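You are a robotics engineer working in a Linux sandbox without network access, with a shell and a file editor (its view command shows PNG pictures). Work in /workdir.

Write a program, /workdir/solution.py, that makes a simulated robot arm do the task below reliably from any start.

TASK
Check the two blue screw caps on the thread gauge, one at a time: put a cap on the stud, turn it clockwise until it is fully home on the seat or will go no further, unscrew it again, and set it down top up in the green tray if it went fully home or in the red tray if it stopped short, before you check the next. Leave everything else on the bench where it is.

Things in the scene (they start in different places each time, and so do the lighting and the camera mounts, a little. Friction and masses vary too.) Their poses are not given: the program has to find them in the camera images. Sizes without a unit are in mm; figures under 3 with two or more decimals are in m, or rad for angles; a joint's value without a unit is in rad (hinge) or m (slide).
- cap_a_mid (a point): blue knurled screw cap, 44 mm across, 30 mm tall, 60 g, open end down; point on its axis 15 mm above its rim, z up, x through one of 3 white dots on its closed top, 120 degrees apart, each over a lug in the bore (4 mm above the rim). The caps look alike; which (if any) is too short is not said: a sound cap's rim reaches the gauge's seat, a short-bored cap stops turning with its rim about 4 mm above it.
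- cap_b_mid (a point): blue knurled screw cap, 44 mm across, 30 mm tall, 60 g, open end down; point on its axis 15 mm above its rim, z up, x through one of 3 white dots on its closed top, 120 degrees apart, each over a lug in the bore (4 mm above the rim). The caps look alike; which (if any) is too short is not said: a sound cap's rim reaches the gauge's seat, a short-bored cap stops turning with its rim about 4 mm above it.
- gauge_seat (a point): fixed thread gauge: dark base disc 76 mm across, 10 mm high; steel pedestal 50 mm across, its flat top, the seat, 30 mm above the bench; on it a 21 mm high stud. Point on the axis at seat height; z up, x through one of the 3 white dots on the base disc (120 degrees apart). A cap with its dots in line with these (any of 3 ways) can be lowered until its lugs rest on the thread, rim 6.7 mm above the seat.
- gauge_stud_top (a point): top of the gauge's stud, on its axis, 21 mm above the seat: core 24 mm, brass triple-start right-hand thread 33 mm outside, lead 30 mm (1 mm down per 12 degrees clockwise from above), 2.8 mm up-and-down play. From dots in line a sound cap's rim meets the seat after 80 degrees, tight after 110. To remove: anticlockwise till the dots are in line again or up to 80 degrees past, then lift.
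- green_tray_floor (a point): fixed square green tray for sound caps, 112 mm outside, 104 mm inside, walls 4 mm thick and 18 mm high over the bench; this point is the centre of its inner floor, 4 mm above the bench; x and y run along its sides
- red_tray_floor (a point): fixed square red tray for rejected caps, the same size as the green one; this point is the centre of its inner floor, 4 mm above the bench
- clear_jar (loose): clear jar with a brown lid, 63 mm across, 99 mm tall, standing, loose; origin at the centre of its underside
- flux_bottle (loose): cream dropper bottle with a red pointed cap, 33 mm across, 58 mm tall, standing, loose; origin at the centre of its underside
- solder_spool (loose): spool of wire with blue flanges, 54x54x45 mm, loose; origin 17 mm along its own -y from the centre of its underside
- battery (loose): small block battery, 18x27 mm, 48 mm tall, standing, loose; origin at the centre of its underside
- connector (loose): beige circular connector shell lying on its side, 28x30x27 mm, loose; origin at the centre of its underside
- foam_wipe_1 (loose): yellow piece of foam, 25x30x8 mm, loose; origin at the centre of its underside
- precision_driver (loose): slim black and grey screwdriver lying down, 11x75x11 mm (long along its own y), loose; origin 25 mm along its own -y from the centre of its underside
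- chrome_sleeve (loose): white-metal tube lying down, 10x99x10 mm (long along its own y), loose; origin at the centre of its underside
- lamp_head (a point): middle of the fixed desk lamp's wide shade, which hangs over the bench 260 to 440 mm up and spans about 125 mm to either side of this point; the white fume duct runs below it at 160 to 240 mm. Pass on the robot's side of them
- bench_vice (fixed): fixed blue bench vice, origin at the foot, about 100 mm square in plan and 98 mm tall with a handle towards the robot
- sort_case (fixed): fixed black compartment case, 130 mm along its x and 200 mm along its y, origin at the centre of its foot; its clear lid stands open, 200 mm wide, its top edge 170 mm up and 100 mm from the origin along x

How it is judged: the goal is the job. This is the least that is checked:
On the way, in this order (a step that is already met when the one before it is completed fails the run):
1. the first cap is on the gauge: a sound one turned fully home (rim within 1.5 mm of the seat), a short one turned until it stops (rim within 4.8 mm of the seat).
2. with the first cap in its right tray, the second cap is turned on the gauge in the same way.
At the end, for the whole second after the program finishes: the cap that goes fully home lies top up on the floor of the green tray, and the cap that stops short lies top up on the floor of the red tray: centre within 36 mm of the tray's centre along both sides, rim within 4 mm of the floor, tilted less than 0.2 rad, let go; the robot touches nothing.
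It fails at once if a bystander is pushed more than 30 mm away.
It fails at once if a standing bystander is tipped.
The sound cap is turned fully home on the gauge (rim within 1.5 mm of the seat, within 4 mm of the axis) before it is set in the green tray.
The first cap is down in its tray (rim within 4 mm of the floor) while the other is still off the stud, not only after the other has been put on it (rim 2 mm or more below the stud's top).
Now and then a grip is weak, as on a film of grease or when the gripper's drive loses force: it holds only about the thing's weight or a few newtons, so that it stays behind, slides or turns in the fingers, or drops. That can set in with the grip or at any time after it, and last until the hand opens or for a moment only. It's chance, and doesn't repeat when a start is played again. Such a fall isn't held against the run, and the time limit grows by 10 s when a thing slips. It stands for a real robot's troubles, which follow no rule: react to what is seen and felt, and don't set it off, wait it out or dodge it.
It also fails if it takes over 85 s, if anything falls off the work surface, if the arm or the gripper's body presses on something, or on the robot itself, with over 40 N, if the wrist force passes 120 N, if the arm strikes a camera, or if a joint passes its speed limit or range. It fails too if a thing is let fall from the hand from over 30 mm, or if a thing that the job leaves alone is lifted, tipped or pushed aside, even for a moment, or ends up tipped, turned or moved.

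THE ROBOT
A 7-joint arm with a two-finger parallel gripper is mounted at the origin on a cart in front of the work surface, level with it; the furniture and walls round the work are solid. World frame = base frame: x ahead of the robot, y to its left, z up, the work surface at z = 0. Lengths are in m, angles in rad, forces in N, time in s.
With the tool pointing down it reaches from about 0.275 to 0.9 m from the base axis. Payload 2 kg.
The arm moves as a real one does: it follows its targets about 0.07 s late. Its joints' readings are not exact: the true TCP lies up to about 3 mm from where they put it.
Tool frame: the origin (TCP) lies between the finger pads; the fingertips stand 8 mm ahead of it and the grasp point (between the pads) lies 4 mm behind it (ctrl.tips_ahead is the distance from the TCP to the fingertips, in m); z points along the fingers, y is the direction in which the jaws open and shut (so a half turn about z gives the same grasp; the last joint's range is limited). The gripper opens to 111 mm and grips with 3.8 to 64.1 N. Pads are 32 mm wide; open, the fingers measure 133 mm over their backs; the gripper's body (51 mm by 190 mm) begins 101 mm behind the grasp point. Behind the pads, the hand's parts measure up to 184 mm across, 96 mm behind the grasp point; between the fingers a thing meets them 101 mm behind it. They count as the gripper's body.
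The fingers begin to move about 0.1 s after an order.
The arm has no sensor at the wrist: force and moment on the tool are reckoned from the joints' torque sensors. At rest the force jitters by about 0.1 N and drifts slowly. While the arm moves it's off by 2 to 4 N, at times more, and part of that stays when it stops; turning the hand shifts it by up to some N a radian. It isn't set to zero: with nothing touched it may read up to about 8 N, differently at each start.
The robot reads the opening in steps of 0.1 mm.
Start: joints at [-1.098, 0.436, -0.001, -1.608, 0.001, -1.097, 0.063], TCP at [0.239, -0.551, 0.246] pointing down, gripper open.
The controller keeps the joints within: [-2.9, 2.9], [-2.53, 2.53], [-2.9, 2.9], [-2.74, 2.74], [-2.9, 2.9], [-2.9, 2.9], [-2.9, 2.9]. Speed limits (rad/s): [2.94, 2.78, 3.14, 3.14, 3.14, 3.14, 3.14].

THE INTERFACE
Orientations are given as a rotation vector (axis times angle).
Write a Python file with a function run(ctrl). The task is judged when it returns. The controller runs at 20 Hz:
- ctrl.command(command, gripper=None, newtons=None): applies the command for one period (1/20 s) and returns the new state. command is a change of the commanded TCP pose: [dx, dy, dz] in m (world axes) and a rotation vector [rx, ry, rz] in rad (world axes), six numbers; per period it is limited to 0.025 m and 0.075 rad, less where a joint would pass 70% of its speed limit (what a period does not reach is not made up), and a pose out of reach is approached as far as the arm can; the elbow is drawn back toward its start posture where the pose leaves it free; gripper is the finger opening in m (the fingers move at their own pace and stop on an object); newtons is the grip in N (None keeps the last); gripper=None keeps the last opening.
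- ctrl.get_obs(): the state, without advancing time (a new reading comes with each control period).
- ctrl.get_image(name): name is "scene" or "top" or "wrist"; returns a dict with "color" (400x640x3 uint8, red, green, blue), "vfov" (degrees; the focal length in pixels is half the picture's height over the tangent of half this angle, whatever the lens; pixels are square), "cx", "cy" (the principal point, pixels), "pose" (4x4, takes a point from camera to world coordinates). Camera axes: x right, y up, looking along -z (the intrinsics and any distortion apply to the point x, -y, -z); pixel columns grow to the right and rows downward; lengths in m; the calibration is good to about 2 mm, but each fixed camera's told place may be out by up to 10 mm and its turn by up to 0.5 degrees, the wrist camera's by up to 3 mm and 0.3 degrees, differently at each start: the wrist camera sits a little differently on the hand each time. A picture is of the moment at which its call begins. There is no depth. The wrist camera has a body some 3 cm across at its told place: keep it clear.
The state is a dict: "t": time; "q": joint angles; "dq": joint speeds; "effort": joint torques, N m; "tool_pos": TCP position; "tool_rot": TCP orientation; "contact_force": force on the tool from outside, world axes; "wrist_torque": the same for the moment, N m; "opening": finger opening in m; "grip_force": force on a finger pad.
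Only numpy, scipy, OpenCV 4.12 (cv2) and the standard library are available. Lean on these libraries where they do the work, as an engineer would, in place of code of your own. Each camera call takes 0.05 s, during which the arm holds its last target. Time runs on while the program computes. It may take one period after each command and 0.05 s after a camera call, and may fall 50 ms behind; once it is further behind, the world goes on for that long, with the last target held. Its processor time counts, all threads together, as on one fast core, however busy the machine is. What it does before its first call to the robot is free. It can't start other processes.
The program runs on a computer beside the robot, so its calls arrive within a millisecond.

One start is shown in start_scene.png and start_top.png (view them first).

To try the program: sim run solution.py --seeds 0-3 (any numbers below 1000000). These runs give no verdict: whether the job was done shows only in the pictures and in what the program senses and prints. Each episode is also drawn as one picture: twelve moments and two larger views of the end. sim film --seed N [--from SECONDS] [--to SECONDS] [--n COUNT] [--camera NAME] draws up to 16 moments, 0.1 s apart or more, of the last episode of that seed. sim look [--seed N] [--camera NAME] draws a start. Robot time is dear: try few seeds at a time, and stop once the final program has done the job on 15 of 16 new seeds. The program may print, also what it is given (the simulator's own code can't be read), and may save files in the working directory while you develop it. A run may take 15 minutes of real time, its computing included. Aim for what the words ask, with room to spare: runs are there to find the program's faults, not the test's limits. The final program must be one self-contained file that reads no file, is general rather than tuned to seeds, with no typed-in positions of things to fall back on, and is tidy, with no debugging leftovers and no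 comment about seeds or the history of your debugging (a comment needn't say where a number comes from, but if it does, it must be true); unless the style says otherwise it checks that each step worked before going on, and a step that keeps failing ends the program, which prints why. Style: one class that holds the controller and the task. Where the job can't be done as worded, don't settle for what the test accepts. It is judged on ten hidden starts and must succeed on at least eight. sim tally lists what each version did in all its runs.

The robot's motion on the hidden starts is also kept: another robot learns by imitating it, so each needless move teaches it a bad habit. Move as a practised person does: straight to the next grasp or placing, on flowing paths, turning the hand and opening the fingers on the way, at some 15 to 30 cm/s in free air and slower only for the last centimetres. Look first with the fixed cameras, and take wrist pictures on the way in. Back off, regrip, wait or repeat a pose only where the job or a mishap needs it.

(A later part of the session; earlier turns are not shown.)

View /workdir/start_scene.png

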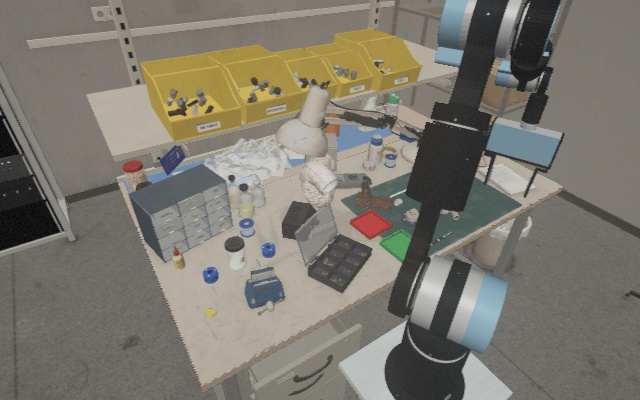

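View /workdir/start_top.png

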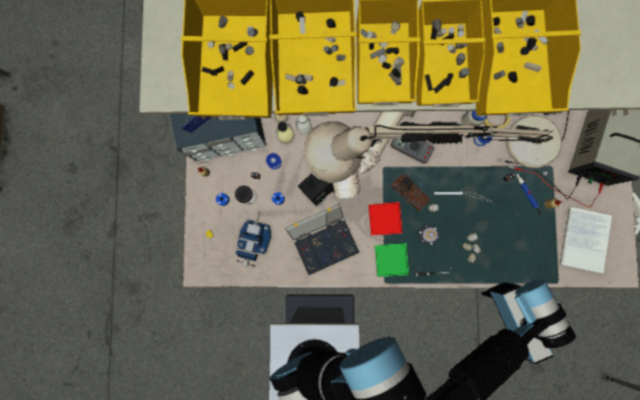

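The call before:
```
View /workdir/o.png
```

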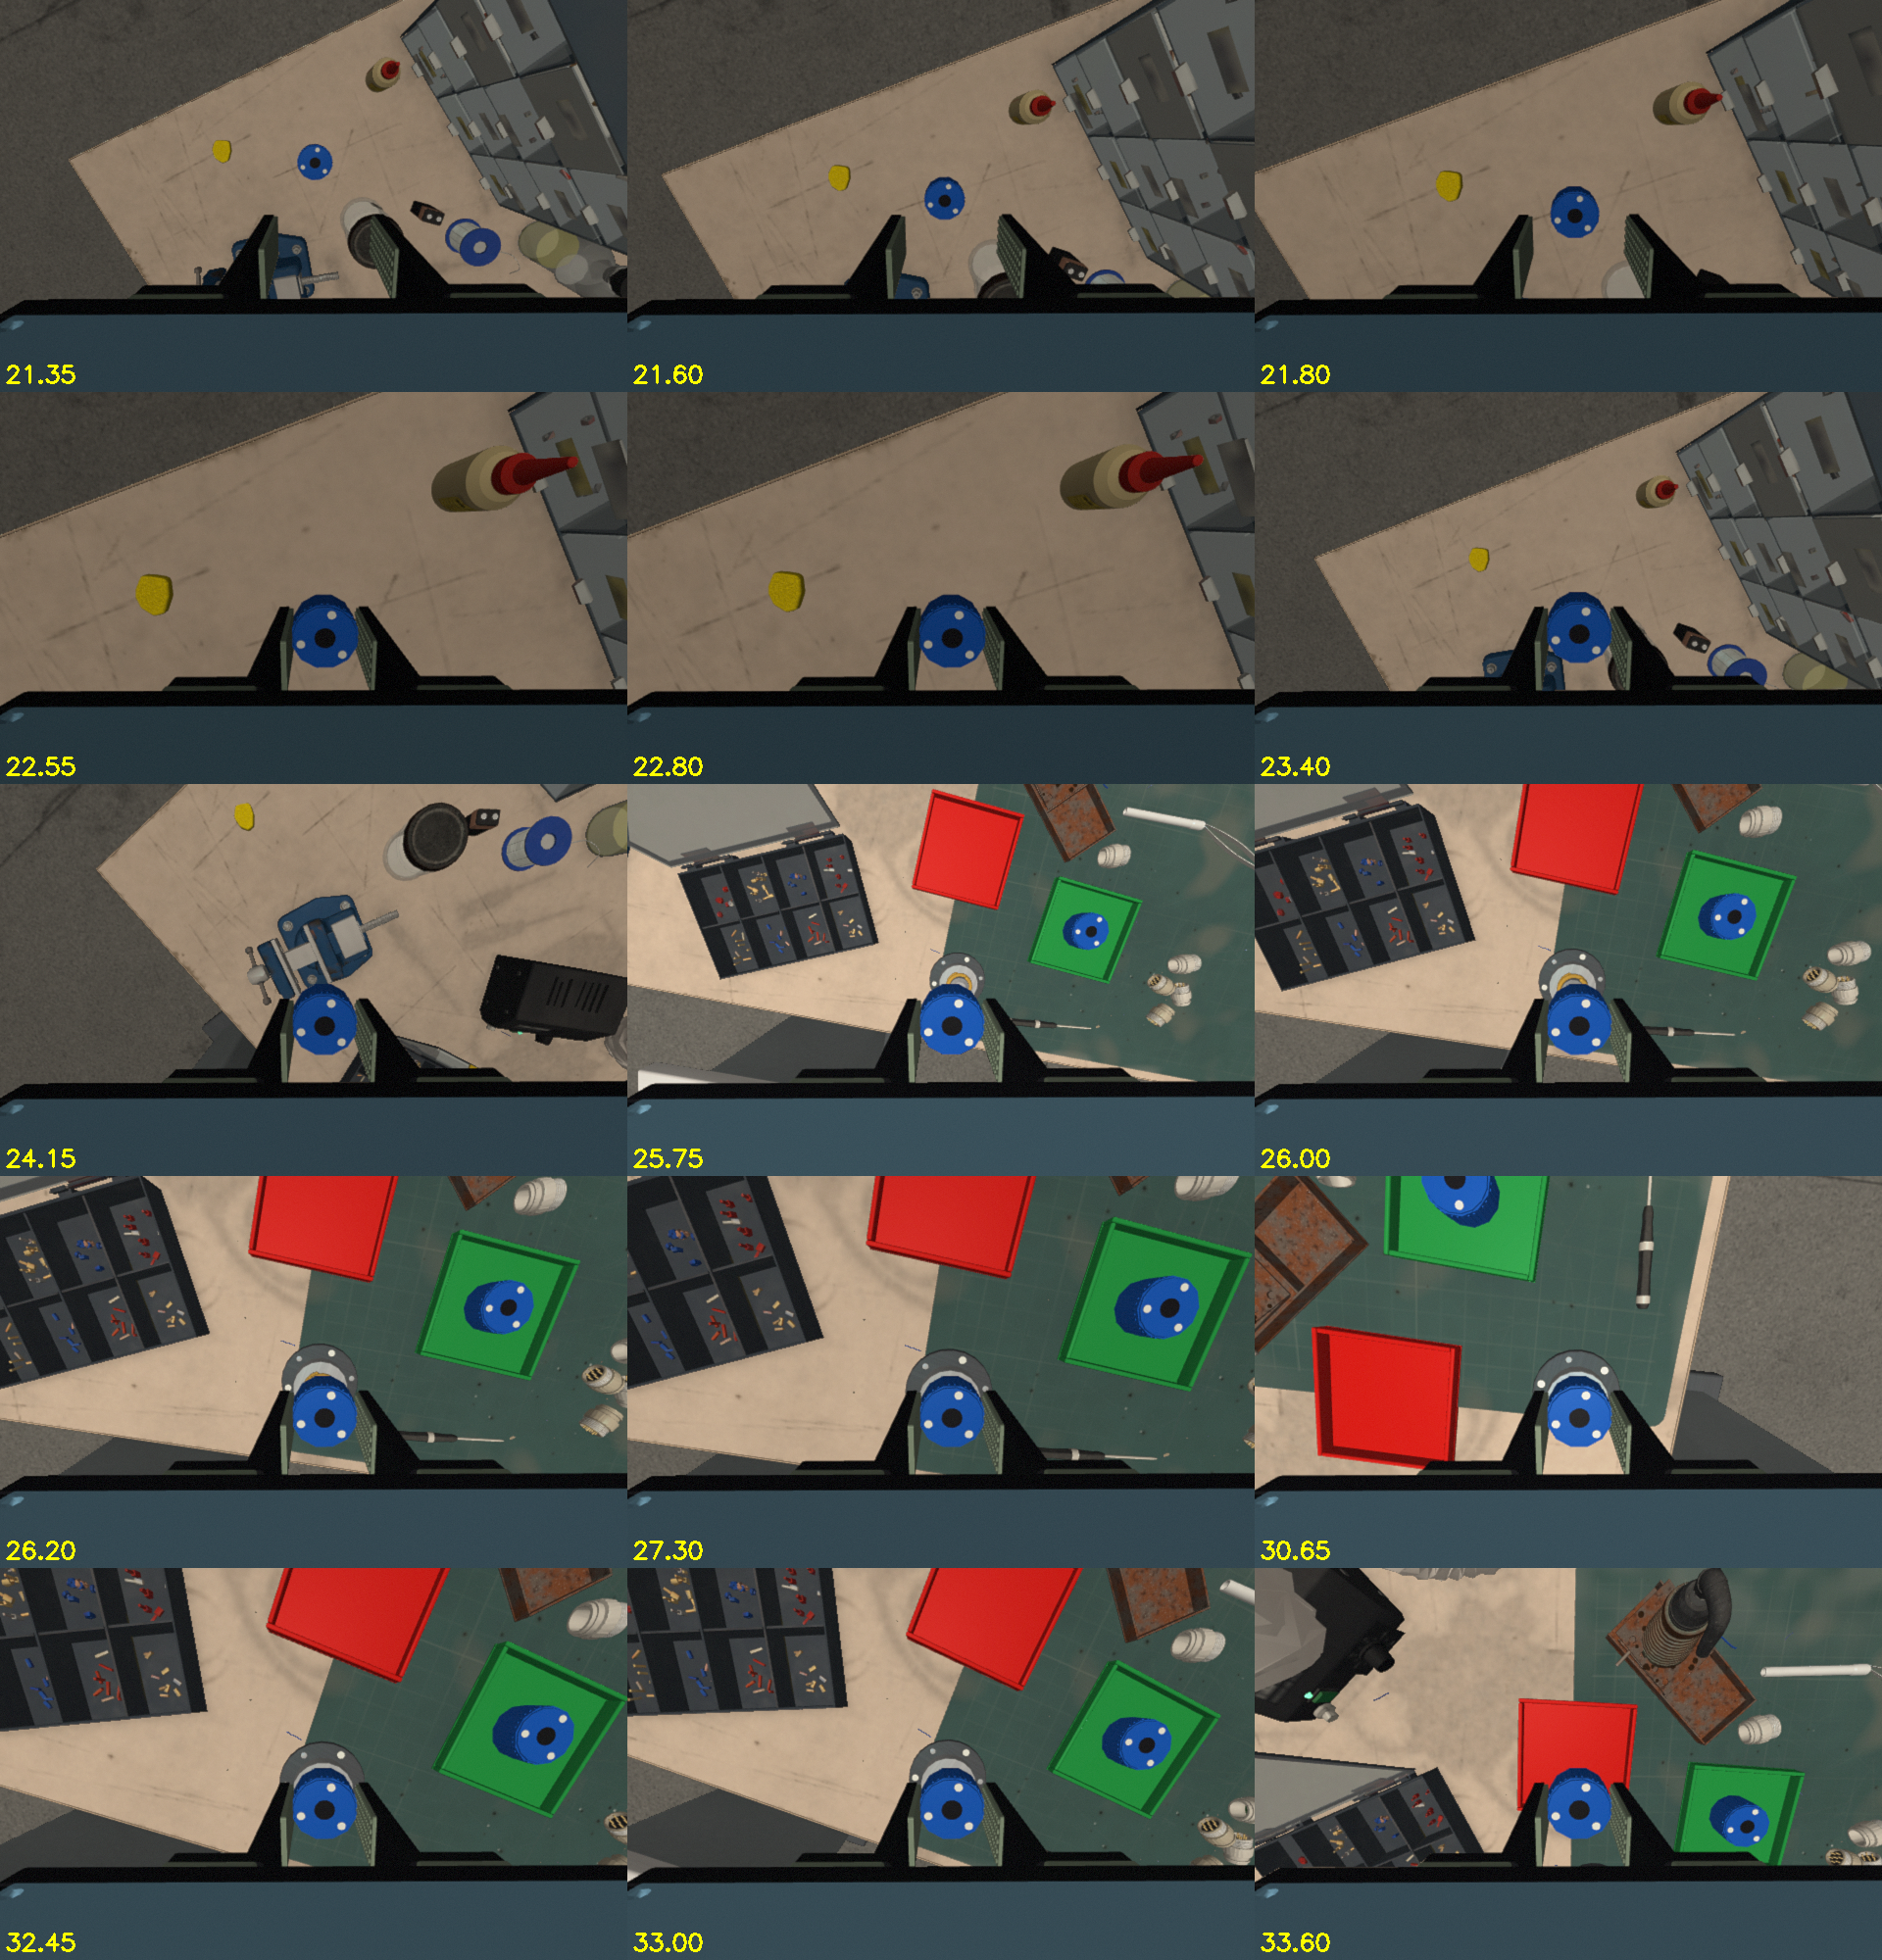

